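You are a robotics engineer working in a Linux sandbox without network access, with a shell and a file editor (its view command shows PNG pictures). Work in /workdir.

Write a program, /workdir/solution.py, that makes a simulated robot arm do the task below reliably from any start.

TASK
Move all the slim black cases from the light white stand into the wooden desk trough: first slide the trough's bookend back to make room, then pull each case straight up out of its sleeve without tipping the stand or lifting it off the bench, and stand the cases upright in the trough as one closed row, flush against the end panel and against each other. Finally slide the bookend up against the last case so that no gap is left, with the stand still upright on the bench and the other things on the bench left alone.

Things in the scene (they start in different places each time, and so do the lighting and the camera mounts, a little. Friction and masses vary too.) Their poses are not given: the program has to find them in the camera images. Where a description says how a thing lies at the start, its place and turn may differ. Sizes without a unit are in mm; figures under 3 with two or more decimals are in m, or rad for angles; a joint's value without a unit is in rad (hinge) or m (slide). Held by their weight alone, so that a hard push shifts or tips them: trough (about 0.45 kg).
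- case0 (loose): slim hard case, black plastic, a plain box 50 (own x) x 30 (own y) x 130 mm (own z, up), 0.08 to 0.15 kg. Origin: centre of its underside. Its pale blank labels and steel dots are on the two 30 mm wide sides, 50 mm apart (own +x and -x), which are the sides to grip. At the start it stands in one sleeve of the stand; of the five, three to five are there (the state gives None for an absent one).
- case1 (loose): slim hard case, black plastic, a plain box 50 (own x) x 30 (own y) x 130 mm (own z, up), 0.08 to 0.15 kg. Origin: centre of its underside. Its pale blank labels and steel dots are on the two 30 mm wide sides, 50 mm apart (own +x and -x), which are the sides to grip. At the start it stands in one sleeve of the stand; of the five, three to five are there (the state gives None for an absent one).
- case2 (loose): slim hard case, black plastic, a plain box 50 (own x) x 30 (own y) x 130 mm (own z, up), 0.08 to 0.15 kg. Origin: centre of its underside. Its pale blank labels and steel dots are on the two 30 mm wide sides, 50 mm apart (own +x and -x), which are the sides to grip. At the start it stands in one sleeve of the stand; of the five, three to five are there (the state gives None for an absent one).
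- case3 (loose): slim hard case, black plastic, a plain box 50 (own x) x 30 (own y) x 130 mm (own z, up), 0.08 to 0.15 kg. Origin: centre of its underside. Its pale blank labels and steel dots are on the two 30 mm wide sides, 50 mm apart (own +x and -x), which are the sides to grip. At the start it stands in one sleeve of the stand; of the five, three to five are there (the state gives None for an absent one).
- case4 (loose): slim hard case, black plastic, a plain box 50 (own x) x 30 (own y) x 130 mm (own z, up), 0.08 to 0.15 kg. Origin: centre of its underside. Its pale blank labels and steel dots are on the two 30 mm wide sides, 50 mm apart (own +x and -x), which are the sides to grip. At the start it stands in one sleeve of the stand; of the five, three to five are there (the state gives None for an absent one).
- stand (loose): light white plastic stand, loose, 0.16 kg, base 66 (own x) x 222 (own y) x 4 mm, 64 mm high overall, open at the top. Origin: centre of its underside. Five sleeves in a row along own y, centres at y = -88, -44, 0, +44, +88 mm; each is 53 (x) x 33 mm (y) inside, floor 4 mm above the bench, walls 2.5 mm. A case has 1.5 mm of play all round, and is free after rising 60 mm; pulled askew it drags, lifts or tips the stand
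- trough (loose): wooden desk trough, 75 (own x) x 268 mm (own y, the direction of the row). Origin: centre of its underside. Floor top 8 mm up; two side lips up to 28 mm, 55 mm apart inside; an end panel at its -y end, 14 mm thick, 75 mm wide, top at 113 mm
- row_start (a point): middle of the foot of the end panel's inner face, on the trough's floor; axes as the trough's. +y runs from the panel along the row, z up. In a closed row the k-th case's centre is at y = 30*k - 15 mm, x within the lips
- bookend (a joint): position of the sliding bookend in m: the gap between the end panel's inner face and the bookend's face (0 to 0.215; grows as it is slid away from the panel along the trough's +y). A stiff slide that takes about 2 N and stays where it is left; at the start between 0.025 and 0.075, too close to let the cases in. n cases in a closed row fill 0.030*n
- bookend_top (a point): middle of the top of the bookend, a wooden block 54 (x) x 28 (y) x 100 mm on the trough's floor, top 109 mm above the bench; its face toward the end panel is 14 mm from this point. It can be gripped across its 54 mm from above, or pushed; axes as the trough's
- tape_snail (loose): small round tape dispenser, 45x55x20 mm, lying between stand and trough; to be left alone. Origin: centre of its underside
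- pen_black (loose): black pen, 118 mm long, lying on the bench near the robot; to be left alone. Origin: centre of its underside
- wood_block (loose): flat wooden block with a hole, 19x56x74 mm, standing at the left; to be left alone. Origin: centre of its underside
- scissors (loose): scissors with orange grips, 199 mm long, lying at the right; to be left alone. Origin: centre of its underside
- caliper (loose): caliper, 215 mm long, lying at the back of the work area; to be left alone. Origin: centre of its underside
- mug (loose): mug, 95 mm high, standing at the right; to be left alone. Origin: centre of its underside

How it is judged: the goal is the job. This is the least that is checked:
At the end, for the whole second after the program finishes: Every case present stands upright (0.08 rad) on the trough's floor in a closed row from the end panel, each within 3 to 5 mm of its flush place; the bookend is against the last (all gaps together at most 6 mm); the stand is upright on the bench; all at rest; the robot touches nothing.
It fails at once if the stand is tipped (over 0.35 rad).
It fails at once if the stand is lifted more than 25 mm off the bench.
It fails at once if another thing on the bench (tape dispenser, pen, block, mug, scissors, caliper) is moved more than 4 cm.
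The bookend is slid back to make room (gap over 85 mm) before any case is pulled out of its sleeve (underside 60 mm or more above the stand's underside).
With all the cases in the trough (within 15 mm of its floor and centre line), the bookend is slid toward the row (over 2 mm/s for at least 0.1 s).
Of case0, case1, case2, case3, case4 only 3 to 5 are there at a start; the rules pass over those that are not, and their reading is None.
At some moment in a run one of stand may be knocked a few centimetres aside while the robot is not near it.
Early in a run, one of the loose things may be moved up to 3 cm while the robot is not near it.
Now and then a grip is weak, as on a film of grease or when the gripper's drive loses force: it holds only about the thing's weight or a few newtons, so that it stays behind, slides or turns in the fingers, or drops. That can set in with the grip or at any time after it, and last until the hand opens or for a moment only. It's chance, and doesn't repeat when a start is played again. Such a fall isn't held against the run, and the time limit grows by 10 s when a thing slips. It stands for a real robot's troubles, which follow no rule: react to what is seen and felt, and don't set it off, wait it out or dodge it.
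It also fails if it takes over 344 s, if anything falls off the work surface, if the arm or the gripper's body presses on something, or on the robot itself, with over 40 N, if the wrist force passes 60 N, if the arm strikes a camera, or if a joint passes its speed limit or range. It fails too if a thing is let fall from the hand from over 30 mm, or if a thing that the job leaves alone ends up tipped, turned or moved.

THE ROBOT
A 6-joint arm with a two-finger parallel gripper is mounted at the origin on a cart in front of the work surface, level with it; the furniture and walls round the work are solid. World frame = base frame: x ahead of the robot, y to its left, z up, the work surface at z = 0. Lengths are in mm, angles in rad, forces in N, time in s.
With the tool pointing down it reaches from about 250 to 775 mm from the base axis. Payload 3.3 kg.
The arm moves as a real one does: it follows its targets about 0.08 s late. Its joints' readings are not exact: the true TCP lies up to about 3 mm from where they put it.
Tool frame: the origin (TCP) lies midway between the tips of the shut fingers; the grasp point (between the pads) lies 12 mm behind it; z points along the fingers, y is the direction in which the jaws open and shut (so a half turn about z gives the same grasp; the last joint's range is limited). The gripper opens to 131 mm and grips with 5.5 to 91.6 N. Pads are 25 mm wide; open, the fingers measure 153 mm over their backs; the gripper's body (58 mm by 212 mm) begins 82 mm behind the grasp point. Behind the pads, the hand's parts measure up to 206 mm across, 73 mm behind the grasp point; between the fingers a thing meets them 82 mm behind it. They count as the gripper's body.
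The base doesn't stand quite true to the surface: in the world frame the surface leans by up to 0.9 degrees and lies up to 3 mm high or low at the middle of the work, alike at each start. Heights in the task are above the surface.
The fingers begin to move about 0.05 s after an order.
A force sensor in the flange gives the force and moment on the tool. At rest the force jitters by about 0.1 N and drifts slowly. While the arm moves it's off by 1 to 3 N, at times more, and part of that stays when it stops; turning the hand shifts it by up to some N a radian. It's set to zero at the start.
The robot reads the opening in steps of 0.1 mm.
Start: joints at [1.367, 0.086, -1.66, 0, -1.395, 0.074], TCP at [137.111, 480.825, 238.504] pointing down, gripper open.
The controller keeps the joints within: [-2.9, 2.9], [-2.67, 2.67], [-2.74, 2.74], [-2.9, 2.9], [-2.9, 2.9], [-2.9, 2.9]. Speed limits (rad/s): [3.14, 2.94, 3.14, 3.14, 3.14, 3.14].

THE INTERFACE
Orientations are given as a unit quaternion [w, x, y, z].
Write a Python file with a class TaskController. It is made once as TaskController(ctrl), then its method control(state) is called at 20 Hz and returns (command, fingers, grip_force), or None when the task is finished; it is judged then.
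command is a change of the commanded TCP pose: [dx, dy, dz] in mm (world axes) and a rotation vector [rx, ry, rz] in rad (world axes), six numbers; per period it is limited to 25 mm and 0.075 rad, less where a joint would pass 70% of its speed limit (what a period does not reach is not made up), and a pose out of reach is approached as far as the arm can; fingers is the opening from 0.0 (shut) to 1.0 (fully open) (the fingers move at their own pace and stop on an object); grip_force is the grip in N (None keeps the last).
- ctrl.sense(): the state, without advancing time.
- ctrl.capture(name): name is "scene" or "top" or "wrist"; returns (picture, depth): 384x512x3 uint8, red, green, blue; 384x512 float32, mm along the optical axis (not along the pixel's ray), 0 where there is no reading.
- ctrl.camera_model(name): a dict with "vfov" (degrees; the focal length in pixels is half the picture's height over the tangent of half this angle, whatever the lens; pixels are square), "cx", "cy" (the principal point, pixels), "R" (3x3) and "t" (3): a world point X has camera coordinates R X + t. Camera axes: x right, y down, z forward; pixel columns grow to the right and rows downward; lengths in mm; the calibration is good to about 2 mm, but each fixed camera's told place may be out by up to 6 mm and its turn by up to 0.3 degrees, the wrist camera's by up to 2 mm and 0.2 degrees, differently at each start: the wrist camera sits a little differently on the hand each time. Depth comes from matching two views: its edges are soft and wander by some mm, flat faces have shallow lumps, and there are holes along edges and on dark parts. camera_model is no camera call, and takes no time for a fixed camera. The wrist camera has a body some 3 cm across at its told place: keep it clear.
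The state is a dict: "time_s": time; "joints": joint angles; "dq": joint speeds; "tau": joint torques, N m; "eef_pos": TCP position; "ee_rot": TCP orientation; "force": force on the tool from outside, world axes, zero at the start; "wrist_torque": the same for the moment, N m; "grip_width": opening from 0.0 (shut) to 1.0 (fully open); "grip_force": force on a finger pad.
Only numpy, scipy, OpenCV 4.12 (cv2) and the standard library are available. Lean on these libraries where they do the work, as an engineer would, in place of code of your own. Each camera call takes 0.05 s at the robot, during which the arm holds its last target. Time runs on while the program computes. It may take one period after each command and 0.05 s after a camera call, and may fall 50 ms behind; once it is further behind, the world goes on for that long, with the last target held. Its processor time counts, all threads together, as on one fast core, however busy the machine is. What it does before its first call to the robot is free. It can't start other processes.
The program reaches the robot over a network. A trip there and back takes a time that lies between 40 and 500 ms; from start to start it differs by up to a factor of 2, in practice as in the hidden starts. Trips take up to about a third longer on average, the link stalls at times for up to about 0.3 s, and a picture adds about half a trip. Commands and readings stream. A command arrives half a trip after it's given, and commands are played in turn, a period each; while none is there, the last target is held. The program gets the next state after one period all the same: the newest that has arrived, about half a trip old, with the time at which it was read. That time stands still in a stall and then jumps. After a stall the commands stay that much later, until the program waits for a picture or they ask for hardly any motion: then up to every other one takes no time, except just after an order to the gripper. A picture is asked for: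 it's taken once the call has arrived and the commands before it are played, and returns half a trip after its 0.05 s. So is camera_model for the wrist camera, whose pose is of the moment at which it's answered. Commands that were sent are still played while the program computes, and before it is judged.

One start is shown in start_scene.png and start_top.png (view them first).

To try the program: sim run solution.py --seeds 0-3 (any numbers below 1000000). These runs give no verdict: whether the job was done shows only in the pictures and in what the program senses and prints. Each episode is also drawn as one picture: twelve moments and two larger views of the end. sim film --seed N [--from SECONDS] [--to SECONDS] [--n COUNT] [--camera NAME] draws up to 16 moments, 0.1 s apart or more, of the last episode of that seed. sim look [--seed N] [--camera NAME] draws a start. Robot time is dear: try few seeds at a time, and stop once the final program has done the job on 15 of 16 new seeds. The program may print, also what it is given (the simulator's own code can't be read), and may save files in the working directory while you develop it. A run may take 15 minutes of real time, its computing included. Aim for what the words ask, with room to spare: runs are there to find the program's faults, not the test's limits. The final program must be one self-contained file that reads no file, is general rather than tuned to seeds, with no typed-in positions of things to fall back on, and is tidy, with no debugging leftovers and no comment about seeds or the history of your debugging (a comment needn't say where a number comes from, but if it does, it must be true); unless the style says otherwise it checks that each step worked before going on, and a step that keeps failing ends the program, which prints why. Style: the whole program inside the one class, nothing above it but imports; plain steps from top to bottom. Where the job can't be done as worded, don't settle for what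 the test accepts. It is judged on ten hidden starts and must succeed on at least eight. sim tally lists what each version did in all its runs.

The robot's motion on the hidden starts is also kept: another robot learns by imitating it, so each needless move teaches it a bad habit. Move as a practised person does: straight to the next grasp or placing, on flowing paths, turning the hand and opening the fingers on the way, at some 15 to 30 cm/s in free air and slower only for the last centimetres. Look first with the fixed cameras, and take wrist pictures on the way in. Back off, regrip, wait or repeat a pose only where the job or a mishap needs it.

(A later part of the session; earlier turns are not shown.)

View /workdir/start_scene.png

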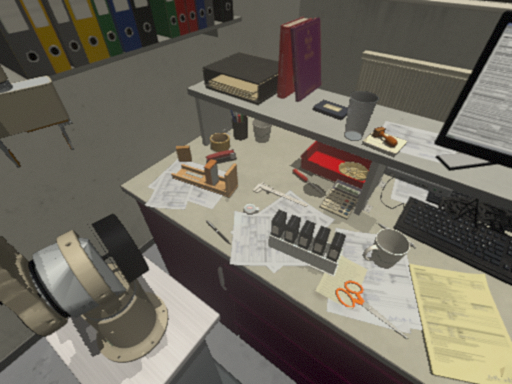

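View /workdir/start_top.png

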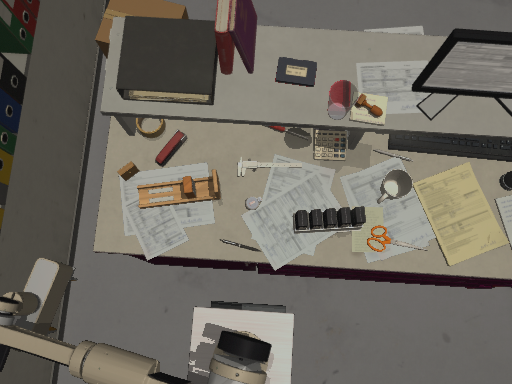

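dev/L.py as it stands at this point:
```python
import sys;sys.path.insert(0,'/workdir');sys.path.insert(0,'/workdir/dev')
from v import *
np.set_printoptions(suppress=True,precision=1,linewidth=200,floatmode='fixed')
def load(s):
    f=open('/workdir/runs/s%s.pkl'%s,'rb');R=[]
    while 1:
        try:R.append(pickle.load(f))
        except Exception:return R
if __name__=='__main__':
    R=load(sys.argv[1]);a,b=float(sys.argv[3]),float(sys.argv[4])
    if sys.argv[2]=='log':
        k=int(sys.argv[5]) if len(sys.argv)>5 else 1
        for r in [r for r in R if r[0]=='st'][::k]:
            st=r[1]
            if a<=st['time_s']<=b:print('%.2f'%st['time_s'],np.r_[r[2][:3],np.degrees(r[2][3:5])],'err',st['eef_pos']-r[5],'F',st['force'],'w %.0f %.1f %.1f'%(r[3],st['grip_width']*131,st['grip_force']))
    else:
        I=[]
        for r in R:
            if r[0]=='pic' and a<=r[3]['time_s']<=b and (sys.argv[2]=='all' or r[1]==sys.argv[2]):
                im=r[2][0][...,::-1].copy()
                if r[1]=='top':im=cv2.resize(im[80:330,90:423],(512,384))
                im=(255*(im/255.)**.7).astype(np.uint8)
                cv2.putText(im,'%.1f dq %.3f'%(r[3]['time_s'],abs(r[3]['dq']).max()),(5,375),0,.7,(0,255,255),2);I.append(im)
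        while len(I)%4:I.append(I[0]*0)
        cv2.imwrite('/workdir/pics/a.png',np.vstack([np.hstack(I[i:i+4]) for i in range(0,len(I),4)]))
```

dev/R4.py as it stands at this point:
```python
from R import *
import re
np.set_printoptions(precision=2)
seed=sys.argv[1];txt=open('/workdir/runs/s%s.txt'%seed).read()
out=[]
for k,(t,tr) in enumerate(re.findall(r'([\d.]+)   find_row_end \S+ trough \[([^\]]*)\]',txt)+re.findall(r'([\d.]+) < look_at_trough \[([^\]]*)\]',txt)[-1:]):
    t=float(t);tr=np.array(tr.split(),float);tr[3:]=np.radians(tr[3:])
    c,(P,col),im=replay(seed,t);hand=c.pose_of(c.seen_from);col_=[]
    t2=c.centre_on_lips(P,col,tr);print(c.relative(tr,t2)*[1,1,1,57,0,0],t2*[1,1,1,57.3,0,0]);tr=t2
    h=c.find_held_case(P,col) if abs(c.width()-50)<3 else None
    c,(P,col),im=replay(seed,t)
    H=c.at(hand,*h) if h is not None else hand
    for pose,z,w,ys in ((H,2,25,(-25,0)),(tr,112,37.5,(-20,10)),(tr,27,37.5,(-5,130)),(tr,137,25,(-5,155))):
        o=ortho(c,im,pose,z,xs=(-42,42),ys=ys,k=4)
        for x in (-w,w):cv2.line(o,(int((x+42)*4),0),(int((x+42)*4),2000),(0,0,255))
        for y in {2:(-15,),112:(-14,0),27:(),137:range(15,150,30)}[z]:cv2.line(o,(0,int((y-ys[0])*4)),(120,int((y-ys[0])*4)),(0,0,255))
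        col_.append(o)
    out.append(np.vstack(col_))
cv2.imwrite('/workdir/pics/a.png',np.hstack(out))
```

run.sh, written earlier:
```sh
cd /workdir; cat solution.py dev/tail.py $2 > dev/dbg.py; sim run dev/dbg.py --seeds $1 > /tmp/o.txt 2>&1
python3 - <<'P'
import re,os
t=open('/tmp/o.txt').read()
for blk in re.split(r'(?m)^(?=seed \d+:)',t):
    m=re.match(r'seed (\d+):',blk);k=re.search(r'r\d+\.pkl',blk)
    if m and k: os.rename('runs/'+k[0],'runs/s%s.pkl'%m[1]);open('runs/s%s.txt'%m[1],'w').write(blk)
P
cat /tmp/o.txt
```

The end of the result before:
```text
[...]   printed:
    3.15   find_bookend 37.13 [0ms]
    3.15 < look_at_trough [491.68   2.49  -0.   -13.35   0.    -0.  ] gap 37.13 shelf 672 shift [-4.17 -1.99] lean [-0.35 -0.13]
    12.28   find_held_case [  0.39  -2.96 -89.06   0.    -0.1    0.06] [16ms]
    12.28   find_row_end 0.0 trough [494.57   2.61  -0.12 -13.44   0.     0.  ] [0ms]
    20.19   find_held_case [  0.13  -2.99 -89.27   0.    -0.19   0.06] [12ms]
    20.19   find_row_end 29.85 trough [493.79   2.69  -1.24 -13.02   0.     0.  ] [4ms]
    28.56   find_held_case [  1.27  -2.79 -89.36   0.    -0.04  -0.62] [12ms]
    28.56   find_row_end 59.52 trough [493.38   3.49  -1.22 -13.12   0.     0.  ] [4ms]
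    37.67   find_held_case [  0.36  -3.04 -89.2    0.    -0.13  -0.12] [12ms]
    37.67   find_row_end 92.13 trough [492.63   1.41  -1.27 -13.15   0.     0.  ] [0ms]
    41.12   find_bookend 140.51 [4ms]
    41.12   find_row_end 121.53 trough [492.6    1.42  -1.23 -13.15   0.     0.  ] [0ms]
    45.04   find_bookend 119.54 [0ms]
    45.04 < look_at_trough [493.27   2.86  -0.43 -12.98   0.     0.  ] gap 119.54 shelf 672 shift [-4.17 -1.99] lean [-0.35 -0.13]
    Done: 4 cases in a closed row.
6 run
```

```bash
cd /workdir; python3 dev/L.py 5 log 45.6 47.6 1; python3 dev/L.py 5 log 10.6 13.5 3;  echo; python3 dev/L.py 4 log 25.2 26.9 1; python3 dev/R4.py 5; grep -h find_stand runs/s[2-7].txt
```

View /workdir/pics/a.png

```text
45.71 [494.7 160.0 251.9 -10.6   0.0] err [-0.3  1.4  3.7] F [ 1.5 -3.8 -0.7] w 0 49.8 16.0
45.77 [494.7 159.8 248.9 -10.6   0.0] err [-0.1  1.6  6.4] F [ 1.6 -3.9 -0.7] w 0 49.8 16.0
45.82 [494.7 159.5 243.9 -10.6   0.1] err [ 0.0  1.8 11.3] F [ 1.5 -4.1 -0.5] w 0 49.8 16.0
45.86 [494.6 159.1 236.9 -10.6   0.1] err [ 0.1  2.2 18.0] F [ 1.8 -3.3 -0.2] w 0 49.8 16.0
45.92 [494.5 158.7 228.7 -10.6   0.1] err [ 0.1  2.6 25.7] F [ 1.6 -3.7  0.1] w 0 49.8 16.0
45.96 [494.5 158.3 219.9 -10.6   0.1] err [ 0.2  3.0 33.6] F [ 1.0 -3.2  0.5] w 0 49.8 16.0
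46.02 [494.4 157.9 210.9 -10.6   0.1] err [ 0.6  3.1 39.9] F [ 2.0 -3.2  0.4] w 0 49.8 16.0
46.07 [494.3 157.5 201.9 -10.6   0.1] err [ 1.0  3.1 44.6] F [ 1.0 -2.7  1.0] w 0 49.8 16.0
46.12 [494.2 157.1 192.9 -10.6   0.1] err [ 1.2  2.8 47.1] F [ 1.6 -2.2  1.1] w 0 49.8 16.0
46.17 [494.2 156.6 183.9 -10.6   0.1] err [ 1.1  2.3 47.9] F [ 1.9 -2.9 -0.1] w 0 49.8 16.0
46.22 [494.1 156.2 174.9 -10.6   0.1] err [ 0.7  1.9 47.7] F [ 2.3 -3.3  0.8] w 0 49.8 16.0
46.27 [494.0 155.8 165.9 -10.6   0.1] err [ 0.4  1.7 47.3] F [ 1.6 -4.3 -0.5] w 0 49.8 16.0
46.32 [493.9 155.4 156.9 -10.6   0.1] err [ 0.2  1.6 47.0] F [ 1.9 -4.3 -0.5] w 0 49.8 16.0
46.37 [493.9 155.0 148.1 -10.6   0.1] err [ 0.1  1.5 46.7] F [ 1.0 -4.1 -0.6] w 0 49.8 16.0
46.42 [493.8 154.6 140.0 -10.6   0.1] err [ 0.1  1.5 45.8] F [ 1.8 -3.1  0.0] w 0 49.8 16.0
46.46 [493.7 154.3 133.1 -10.6   0.1] err [ 0.1  1.5 45.3] F [ 2.8 -2.8 -1.2] w 0 49.8 16.0
46.52 [493.7 154.1 127.5 -10.6   0.1] err [ 0.0  1.3 40.3] F [ 1.4 -2.8 -0.0] w 0 49.8 16.0
46.57 [493.6 153.8 123.1 -10.6   0.1] err [ 0.0  1.1 35.8] F [ 2.1 -2.8 -0.2] w 0 49.8 16.0
46.61 [493.6 153.6 119.4 -10.6   0.1] err [-0.0  0.9 32.1] F [ 2.0 -3.3 -1.3] w 0 50.0 8.0
46.66 [493.6 153.5 115.9 -10.6   0.1] err [-0.2  0.7 27.1] F [ 1.3 -3.2 -2.1] w 0 49.8 16.0
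46.72 [493.5 153.3 112.4 -10.6   0.1] err [-0.6  0.3 21.7] F [ 0.9 -3.6 -0.8] w 0 49.8 16.0
46.77 [493.5 153.1 109.0 -10.6   0.1] err [-0.7  0.1 18.9] F [ 2.2 -3.0 -1.0] w 0 49.8 16.0
46.82 [493.4 152.8 106.0 -10.6   0.1] err [-0.6  0.2 17.2] F [ 1.5 -3.9 -1.0] w 0 49.8 16.0
46.87 [493.4 152.4 103.7 -10.6   0.1] err [-0.3  0.6 15.9] F [ 1.5 -4.0 -1.0] w 0 49.8 16.0
46.92 [493.3 151.8 102.1 -10.6   0.1] err [ 0.2  1.3 14.5] F [ 2.3 -3.5 -1.4] w 0 49.8 16.0
46.97 [493.1 151.1 101.2 -10.6   0.1] err [ 0.7  2.1 12.4] F [ 1.4 -3.2 -1.0] w 0 49.8 16.0
47.02 [493.0 150.4 100.7 -10.6   0.1] err [1.0 2.8 9.8] F [ 1.4 -4.2 -1.0] w 0 49.8 16.0
47.07 [492.9 149.7 100.4 -10.6   0.1] err [1.0 3.2 7.1] F [ 1.1 -3.8 -1.0] w 0 49.8 16.0
47.12 [492.8 149.2 100.1 -10.6   0.1] err [0.8 3.3 4.6] F [ 0.7 -3.4 -0.8] w 0 49.8 16.0
47.17 [492.7 148.9 100.0 -10.6   0.1] err [0.5 3.0 2.7] F [ 1.5 -3.3 -1.7] w 0 49.8 16.0
47.22 [492.7 148.8  99.9 -10.6   0.1] err [0.5 2.8 2.2] F [-2.9  1.0 26.7] w 0 49.8 16.0
47.27 [492.7 148.8 100.1 -10.6   0.1] err [0.5 2.7 1.9] F [-4.7  2.3 31.6] w 0 49.8 16.0
47.32 [492.7 148.8 101.2 -10.6   0.1] err [0.7 2.6 0.9] F [-4.9  2.6 33.4] w 0 49.8 16.0
47.37 [492.7 148.8 103.5 -10.6   0.1] err [ 0.9  2.3 -1.5] F [-5.1  2.0 30.3] w 0 49.8 16.0
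47.42 [492.7 148.8 107.4 -10.6   0.1] err [ 1.1  2.1 -5.4] F [-3.9  2.3 29.9] w 0 49.8 16.0
47.47 [492.7 148.8 112.9 -10.6   0.1] err [  1.3   2.0 -10.9] F [-3.5  1.8 29.5] w 0 49.8 16.0
47.51 [492.8 149.0 120.3 -10.6   0.1] err [  1.3   1.7 -18.2] F [-5.6  2.0 30.6] w 0 49.8 16.0
47.57 [492.9 149.5 129.5 -10.6   0.1] err [  1.3   1.2 -27.4] F [-1.8 -0.1 15.9] w 0 49.8 16.0
10.74 [ 547.4 -283.8  117.6   41.5    0.0] err [-0.7  0.6 32.8] F [ 2.8 -1.4  0.2] w 78 78.0 0.0
10.89 [ 547.4 -283.8   98.9   41.5    0.0] err [-0.1  0.4 33.5] F [ 2.0 -2.7 -0.2] w 78 78.0 0.0
11.04 [ 547.4 -283.8   80.2   41.5    0.0] err [-0.2  0.4 32.9] F [ 2.5 -2.0  1.5] w 78 78.0 0.0
11.19 [ 547.4 -283.8   61.7   41.5    0.0] err [-0.1  0.4 32.5] F [ 2.9 -2.3  0.3] w 78 78.0 0.0
11.34 [ 547.4 -283.8   50.2   41.5    0.0] err [-0.0  0.4 25.2] F [ 2.5 -2.4  0.2] w 78 78.0 0.0
11.49 [ 547.4 -283.8   49.0   41.5    0.0] err [-0.2  0.5  8.5] F [ 2.1 -1.7 -0.3] w 73 78.0 0.0
11.64 [ 547.4 -283.8   49.0   41.5    0.0] err [-0.7  0.7 -0.5] F [ 2.4 -2.1  0.1] w 58 78.0 0.0
11.79 [ 547.4 -283.8   49.0   41.5    0.0] err [-0.4  0.6 -0.6] F [ 2.1 -2.3  0.5] w 0 70.0 0.0
11.94 [ 547.3 -283.8   48.9   41.5    0.0] err [-0.3  0.5 -0.6] F [ 2.3 -1.6  0.4] w 0 58.0 13.9
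12.08 [ 543.7 -282.0   48.8   41.5    0.0] err [ 3.3 -1.3 -0.4] F [ 2.3 -1.5  0.5] w 0 58.0 13.9
12.24 [ 535.1 -277.7   48.6   41.5    0.0] err [11.9 -5.7 -0.2] F [ 3.0 -1.6  3.1] w 0 58.0 13.9
12.39 [ 525.8 -273.0   48.5   41.5    0.0] err [17.0 -8.4 -0.1] F [ 6.0 -4.2  0.7] w 0 58.0 13.9
12.53 [ 516.5 -268.4   48.2   41.5    0.0] err [15.7 -8.4  0.2] F [ 3.8 -3.6 -3.2] w 0 58.0 13.9
12.69 [ 507.3 -263.7   47.8   41.5    0.0] err [14.6 -8.4  0.6] F [ 3.2 -2.7 -5.7] w 0 58.0 13.9
12.84 [ 498.6 -259.4   47.3   41.5    0.0] err [14.2 -8.7  0.9] F [ 3.2 -2.7 -5.3] w 0 58.0 13.9
12.99 [ 495.0 -257.6   46.9   41.5    0.0] err [ 9.3 -5.5  1.3] F [ 2.7 -2.9 -4.2] w 0 58.0 13.9
13.13 [ 494.9 -257.6   46.7   41.5    0.0] err [ 2.3 -1.3  1.3] F [ 2.9 -2.5 -3.5] w 82 58.0 13.9
13.29 [ 494.9 -257.6   46.7   41.5    0.0] err [0.3 0.1 1.3] F [ 2.5 -3.3  0.5] w 82 58.4 0.4
13.43 [ 494.9 -257.6   48.8   41.5    0.0] err [ 0.3  0.2 -0.9] F [ 2.8 -2.7  0.1] w 74 78.6 0.0

25.23 [ 495.0 -177.7  124.0  -20.0   -0.1] err [ 0.4  4.3 29.5] F [ 5.0  3.4 -0.6] w 0 49.8 16.0
25.27 [ 494.9 -177.8  120.3  -20.0   -0.1] err [ 0.4  4.4 25.9] F [ 5.1  3.8 -2.1] w 0 49.8 16.0
25.32 [ 494.8 -178.0  116.8  -20.0   -0.1] err [ 0.1  4.3 20.2] F [ 4.4  2.1 -2.2] w 0 49.8 16.0
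25.37 [ 494.8 -178.2  113.3  -20.0   -0.1] err [-0.1  4.2 18.0] F [ 4.5  2.7 -1.8] w 0 49.8 16.0
25.43 [ 494.7 -178.4  109.9  -20.0   -0.1] err [-0.3  3.8 15.2] F [ 4.0  3.0 -2.6] w 0 49.8 16.0
25.47 [ 494.6 -178.7  106.9  -20.0   -0.1] err [-0.1  3.6 15.0] F [ 3.5  2.3 -2.2] w 0 49.8 16.0
25.52 [ 494.5 -179.1  104.6  -20.0   -0.1] err [ 0.3  3.1 13.7] F [ 3.8  1.9 -1.1] w 0 49.8 16.0
25.57 [ 494.3 -179.6  103.0  -20.0   -0.1] err [ 0.9  3.0 12.4] F [ 4.5  2.1 -1.1] w 0 49.8 16.0
25.62 [ 494.0 -180.2  102.1  -20.0   -0.1] err [ 1.3  3.1 10.3] F [ 4.2  2.4 -1.4] w 0 49.8 16.0
25.67 [ 493.8 -181.0  101.6  -20.0   -0.1] err [1.5 3.4 8.2] F [ 4.6  2.4 -1.2] w 0 49.8 16.0
25.73 [ 493.5 -181.6  101.3  -20.0   -0.1] err [1.3 3.5 5.2] F [ 3.7  2.7 -1.4] w 0 49.8 16.0
25.77 [ 493.4 -182.1  101.0  -20.0   -0.1] err [1.1 3.6 3.4] F [ 3.4  2.6 -1.0] w 0 49.8 16.0
25.82 [ 493.3 -182.3  100.9  -20.0   -0.1] err [0.8 3.2 2.0] F [ 4.4  2.6 -1.4] w 0 49.8 16.0
25.88 [ 493.2 -182.5  100.8  -20.0   -0.1] err [0.6 2.5 1.1] F [ 4.0  2.7 -0.9] w 0 49.8 16.0
25.93 [ 493.2 -182.5  100.8  -20.0   -0.1] err [0.5 1.7 0.9] F [ 4.2  2.6 -0.6] w 0 49.8 16.0
25.98 [ 493.2 -182.5  100.6  -20.0   -0.1] err [0.5 1.1 1.1] F [ 4.0  2.7 -0.7] w 0 49.8 16.0
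26.02 [ 493.2 -182.5   99.9  -20.0   -0.1] err [0.4 0.6 1.7] F [ 4.0  3.0 -0.8] w 0 49.8 16.0
26.07 [ 493.2 -182.5   99.1  -20.0   -0.1] err [0.4 0.4 2.5] F [ 4.5  3.2 -1.3] w 0 49.8 16.0
26.12 [ 493.2 -182.5   98.2  -20.0   -0.1] err [0.3 0.3 3.3] F [ 4.3  3.2 -0.8] w 0 50.0 8.0
26.17 [ 493.2 -182.5   97.4  -20.0   -0.1] err [0.3 0.3 4.1] F [ 4.4  3.3 -0.4] w 0 50.0 8.0
26.22 [ 493.2 -182.5   96.5  -20.0   -0.1] err [0.3 0.2 4.7] F [ 4.0  3.2 -0.8] w 0 50.0 8.0
26.27 [ 493.2 -182.5   95.6  -20.0   -0.1] err [0.3 0.2 4.9] F [ 4.4  2.9 -0.7] w 0 50.0 8.0
26.32 [ 493.2 -182.5   95.0  -20.0   -0.1] err [0.3 0.2 4.6] F [ 4.0  3.0 -1.0] w 0 50.0 8.0
26.38 [ 493.2 -182.5   94.8  -20.0   -0.1] err [0.1 0.3 3.5] F [ 3.3  3.0 -1.2] w 0 50.0 8.0
26.43 [ 493.2 -182.5   94.8  -20.0   -0.1] err [-0.0  0.3  2.8] F [ 1.5  6.0 15.0] w 74 50.0 8.0
26.48 [ 493.2 -182.5   94.8  -20.0   -0.1] err [0.0 0.3 2.6] F [ 0.4  6.3 15.4] w 74 50.0 8.0
26.76 [ 493.2 -182.5   95.2  -20.0   -0.1] err [ 0.1  0.3 -0.2] F [ 4.0  2.8 -0.1] w 74 71.6 0.0
26.80 [ 493.2 -182.5   96.8  -20.0   -0.1] err [ 0.0  0.3 -1.9] F [4.0 2.9 0.3] w 74 73.0 0.0
26.86 [ 493.2 -182.5  100.5  -20.0   -0.1] err [ 0.0  0.2 -5.7] F [4.1 2.6 0.4] w 74 73.7 0.0
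26.90 [ 493.2 -182.5  106.8  -20.0   -0.1] err [  0.1   0.2 -11.9] F [3.8 2.9 0.3] w 74 73.9 0.0
[-0.00  0.00  0.00 -0.02  0.00  0.00] [472.66  46.11  -1.65 -10.94   0.00   0.00]
[-0.01 -0.00  0.00  0.02  0.00  0.00] [473.34  45.84  -1.56 -10.69   0.00   0.00]
[ 0.01 -0.00  0.00  0.00  0.00  0.00] [473.29  45.06  -1.56 -10.57   0.00   0.00]
[0.01 0.00 0.00 0.01 0.00 0.00] [472.77  42.58  -1.45 -10.62   0.00   0.00]
[ 0.03 -0.00  0.00  0.00  0.00  0.00] [469.66  41.82   0.19 -10.28   0.00   0.00]
[ 0.03 -0.00  0.00  0.04  0.00  0.00] [470.13  41.75  -1.50 -10.38   0.00   0.00]
[ 0.02  0.00  0.00 -0.00  0.00  0.00] [469.56  41.85  -0.42 -10.59   0.00   0.00]
[0.02 0.00 0.00 0.02 0.00 0.00] [469.90  42.24  -0.43 -10.32   0.00   0.00]
    0.00   find_stand [483.22 135.5    0.    35.33   0.     0.  ] [1 1 0 0 1] [42ms]
    8.96   find_standing_case [425.89 202.64  -0.03  34.16   0.     0.  ] [12ms]
    15.76   find_stand [474.39 133.28   0.    32.33   0.     0.  ] [1 1 0 0 0] [40ms]
    18.48   find_standing_case [501.45  95.68   1.28  34.3    0.     0.  ] [8ms]
    25.10   find_stand [478.53 132.35   0.    32.33   0.     0.  ] [1 0 0 0 0] [36ms]
    27.70   find_standing_case [525.4   58.1    1.81  34.37   0.     0.  ] [11ms]
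    0.00   find_stand [ 522.8  -193.98    0.    139.36    0.      0.  ] [1 0 1 1 1] [44ms]
    9.48   find_stand [ 520.88 -187.33    0.    139.36    0.      0.  ] [1 0 1 1 1] [44ms]
    14.20   find_standing_case [ 554.82 -101.76    5.96  -40.31    0.      0.  ] [11ms]
    20.35   find_stand [ 498.87 -166.83    0.    139.36    0.      0.  ] [0 0 1 1 1] [40ms]
    22.91   find_standing_case [ 499.71 -168.76    6.06  -39.84    0.      0.  ] [15ms]
    29.25   find_stand [ 501.15 -168.78    0.    139.36    0.      0.  ] [0 0 0 1 1] [36ms]
    31.98   find_standing_case [ 471.72 -202.58    6.09  -39.93    0.      0.  ] [8ms]
    38.54   find_stand [ 501.15 -168.78    0.    139.36    0.      0.  ] [0 0 0 0 1] [36ms]
    41.49   find_standing_case [ 429.57 -236.75    6.03  -38.24    0.      0.  ] [10ms]
    0.00   find_stand [450.19 271.     0.    33.8    0.     0.  ] [0 1 1 1 1] [46ms]
    9.67   find_standing_case [408.95 341.13  -0.32  32.79   0.     0.  ] [12ms]
    16.65   find_stand [448.52 273.49   0.    33.8    0.     0.  ] [0 1 1 1 0] [39ms]
    19.75   find_standing_case [430.47 302.65  -0.15  33.     0.     0.  ] [11ms]
    26.48   find_stand [448.52 273.49   0.    33.8    0.     0.  ] [0 1 1 0 0] [44ms]
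    29.32   find_standing_case [453.99 265.8    0.01  33.43   0.     0.  ] [12ms]
    35.81   find_stand [448.52 273.49   0.    33.8    0.     0.  ] [0 1 0 0 0] [40ms]
    38.58   find_standing_case [477.11 228.47   0.28  33.56   0.     0.  ] [8ms]
    0.00   find_stand [ 547.64 -281.86    0.     41.55    0.      0.  ] [1 1 1 1 1] [44ms]
    9.78   find_stand [ 547.45 -283.84    0.     41.55    0.      0.  ] [1 1 1 1 1] [36ms]
    14.97   find_standing_case [ 439.89 -192.03    4.9    40.59    0.      0.  ] [11ms]
    20.93   find_stand [ 520.52 -290.99    0.     41.55    0.      0.  ] [0 1 1 1 1] [40ms]
    23.28   find_standing_case [ 467.47 -224.35    5.36   40.42    0.      0.  ] [12ms]
    29.46   find_stand [ 520.52 -290.99    0.     41.55    0.      0.  ] [0 1 1 1 0] [40ms]
    32.04   find_standing_case [ 496.24 -257.3     5.75   40.38    0.      0.  ] [11ms]
    38.41   find_stand [ 520.77 -286.76    0.     41.55    0.      0.  ] [0 1 1 0 0] [41ms]
    41.19   find_standing_case [ 524.97 -290.2     6.02   40.78    0.      0.  ] [10ms]
    50.63   find_stand [ 520.77 -286.76    0.     41.55    0.      0.  ] [0 1 0 0 0] [40ms]
    53.58   find_standing_case [ 552.43 -323.52    6.24   41.17    0.      0.  ] [12ms]
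    0.00   find_stand [527.66 198.43   0.   173.76   0.     0.  ] [1 0 1 0 1] [48ms]
    9.57   find_standing_case [539.07 286.76  -0.5   -8.29   0.     0.  ] [12ms]
    16.68   find_stand [524.65 202.02   0.   173.76   0.     0.  ] [0 0 1 0 1] [44ms]
    19.86   find_standing_case [525.53 199.7    0.3   -8.02   0.     0.  ] [8ms]
    26.82   find_stand [524.65 202.02   0.   173.76   0.     0.  ] [0 0 0 0 1] [44ms]
    29.48   find_standing_case [515.22 113.22   0.58  -7.18   0.     0.  ] [11ms]
    0.00   find_stand [ 492.66 -249.21    0.    153.83    0.      0.  ] [1 1 1 0 1] [40ms]
    8.60   find_standing_case [ 528.33 -171.11    6.33  -27.79    0.      0.  ] [12ms]
    14.43   find_stand [ 488.49 -251.21    0.    153.83    0.      0.  ] [0 1 1 0 1] [44ms]
    16.49   find_standing_case [ 508.35 -210.19    6.7   -27.32    0.      0.  ] [8ms]
    22.34   find_stand [ 491.11 -252.67    0.    150.83    0.      0.  ] [0 0 1 0 1] [40ms]
    24.60   find_standing_case [ 486.33 -248.16    7.02  -27.65    0.      0.  ] [11ms]
    30.71   find_stand [ 488.49 -251.21    0.    150.83    0.      0.  ] [0 0 0 0 1] [44ms]
    33.37   find_standing_case [ 447.49 -326.64    7.58  -27.48    0.      0.  ] [20ms]
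```

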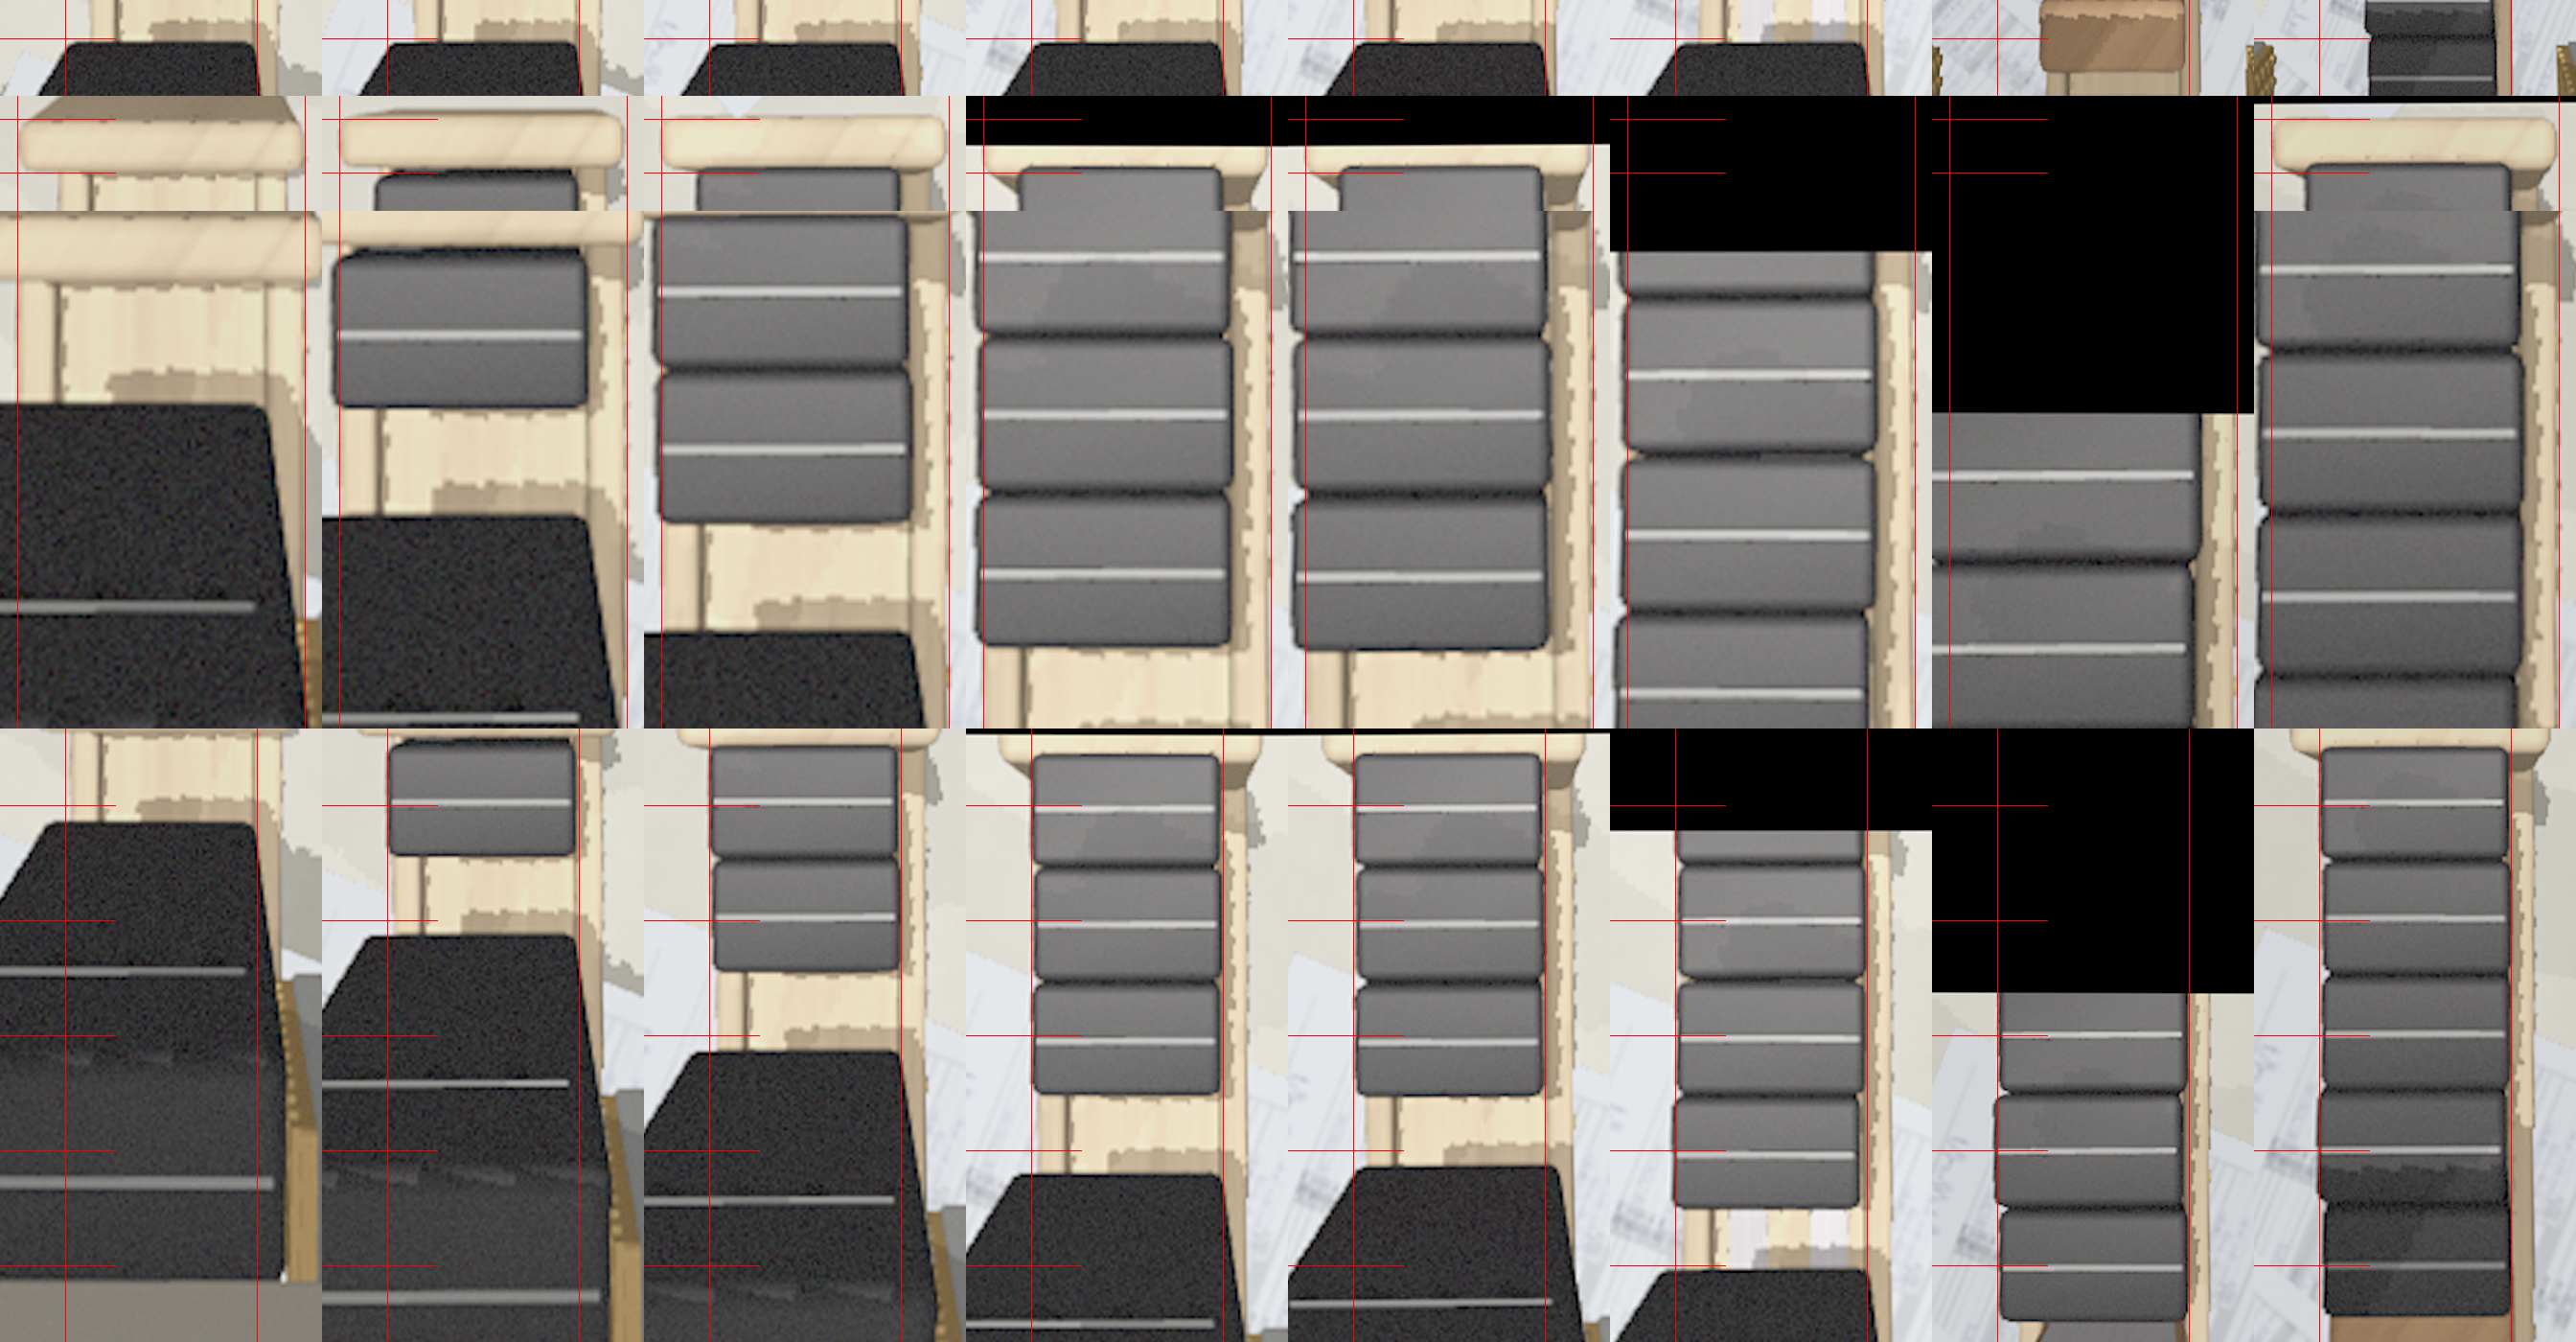

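```bash
cd /workdir; cat > dev/drop.py <<'E'

_c2=TaskController.control
def control2(s,st):
    r=_c2(s,st)
    if r is None: return r
    if not hasattr(s,'drop'):
        import random
        s.rng=random.Random(int(abs(s.stand[0]*100))+SALT); s.drop=s.rng.uniform(*FRAC); s.which=s.rng.choice(WHICH); s.dropped=None; s.n=0
    carrying=s.opening==0 and s.force==16 and s.holds(50) and s.placed==s.which
    if s.dropped is None and carrying:
        s.n+=1
        if s.n>=s.drop: s.dropped=st['time_s']; print('%.2f FORCED DROP'%st['time_s'],s.pose)
    if s.dropped is not None and st['time_s']<s.dropped+0.3 and s.opening==0: return r[0],53.5/131,r[2]
    return r
TaskController.control=control2
E
(cat dev/drop.py; echo 'SALT=0;FRAC=(28,40);WHICH=[0]') > /tmp/x.py; bash dev/run.sh 7 /tmp/x.py | tail -20
cat > dev/arm.py <<'E'
from L import *
from scipy.optimize import least_squares
np.set_printoptions(precision=2)
S=[r[1] for s in (2,4,5) for r in load(s) if r[0]=='st'][::10]
q=np.array([s['joints'] for s in S]);P=np.array([s['eef_pos'] for s in S]);R=Ro.from_quat([s['ee_rot'] for s in S],scalar_first=True).as_matrix()
def f(p):
    h,a,L1,L2,e,d,T=p;W=P-R[:,:,2]*T;t=q[:,1]-q[:,2]
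    r=a+L1*np.sin(q[:,1])+L2*np.sin(t)+e*np.cos(t);z=h+L1*np.cos(q[:,1])+L2*np.cos(t)-e*np.sin(t)
    return (np.c_[r*np.cos(q[:,0])-d*np.sin(q[:,0]),r*np.sin(q[:,0])+d*np.cos(q[:,0]),z]-W).ravel()
r=least_squares(lambda p:f([*p,350]),[250,0,400,400,0,-37]);print(r.x,np.std(r.fun),q.min(0),q.max(0))
E
python3 dev/arm.py
```

```text
        return _ureduce(a,
                        func=_quantile_ureduce_func,
        ...<5 lines>...
                        overwrite_input=overwrite_input,
                        method=method)
        r = func(a, **kwargs)
        result = _quantile(arr,
                           quantiles=q,
        ...<2 lines>...
                           out=out,
                           weights=wgt)
        slices_having_nans = np.isnan(arr[-1, ...])
                                      ~~~^^^^^^^^^
    IndexError: index -1 is out of bounds for axis 0 with size 0
seed 7 drawn, picture: /workdir/pics/film_41_7.png
1 run
[280.67  -0.16 391.86 472.34  -0.03 -36.96] 0.1529108007218284 [-0.55 -0.45 -2.19 -0.02 -1.46  0.07] [ 1.37  0.53 -1.25  0.01 -1.01  2.27]
```

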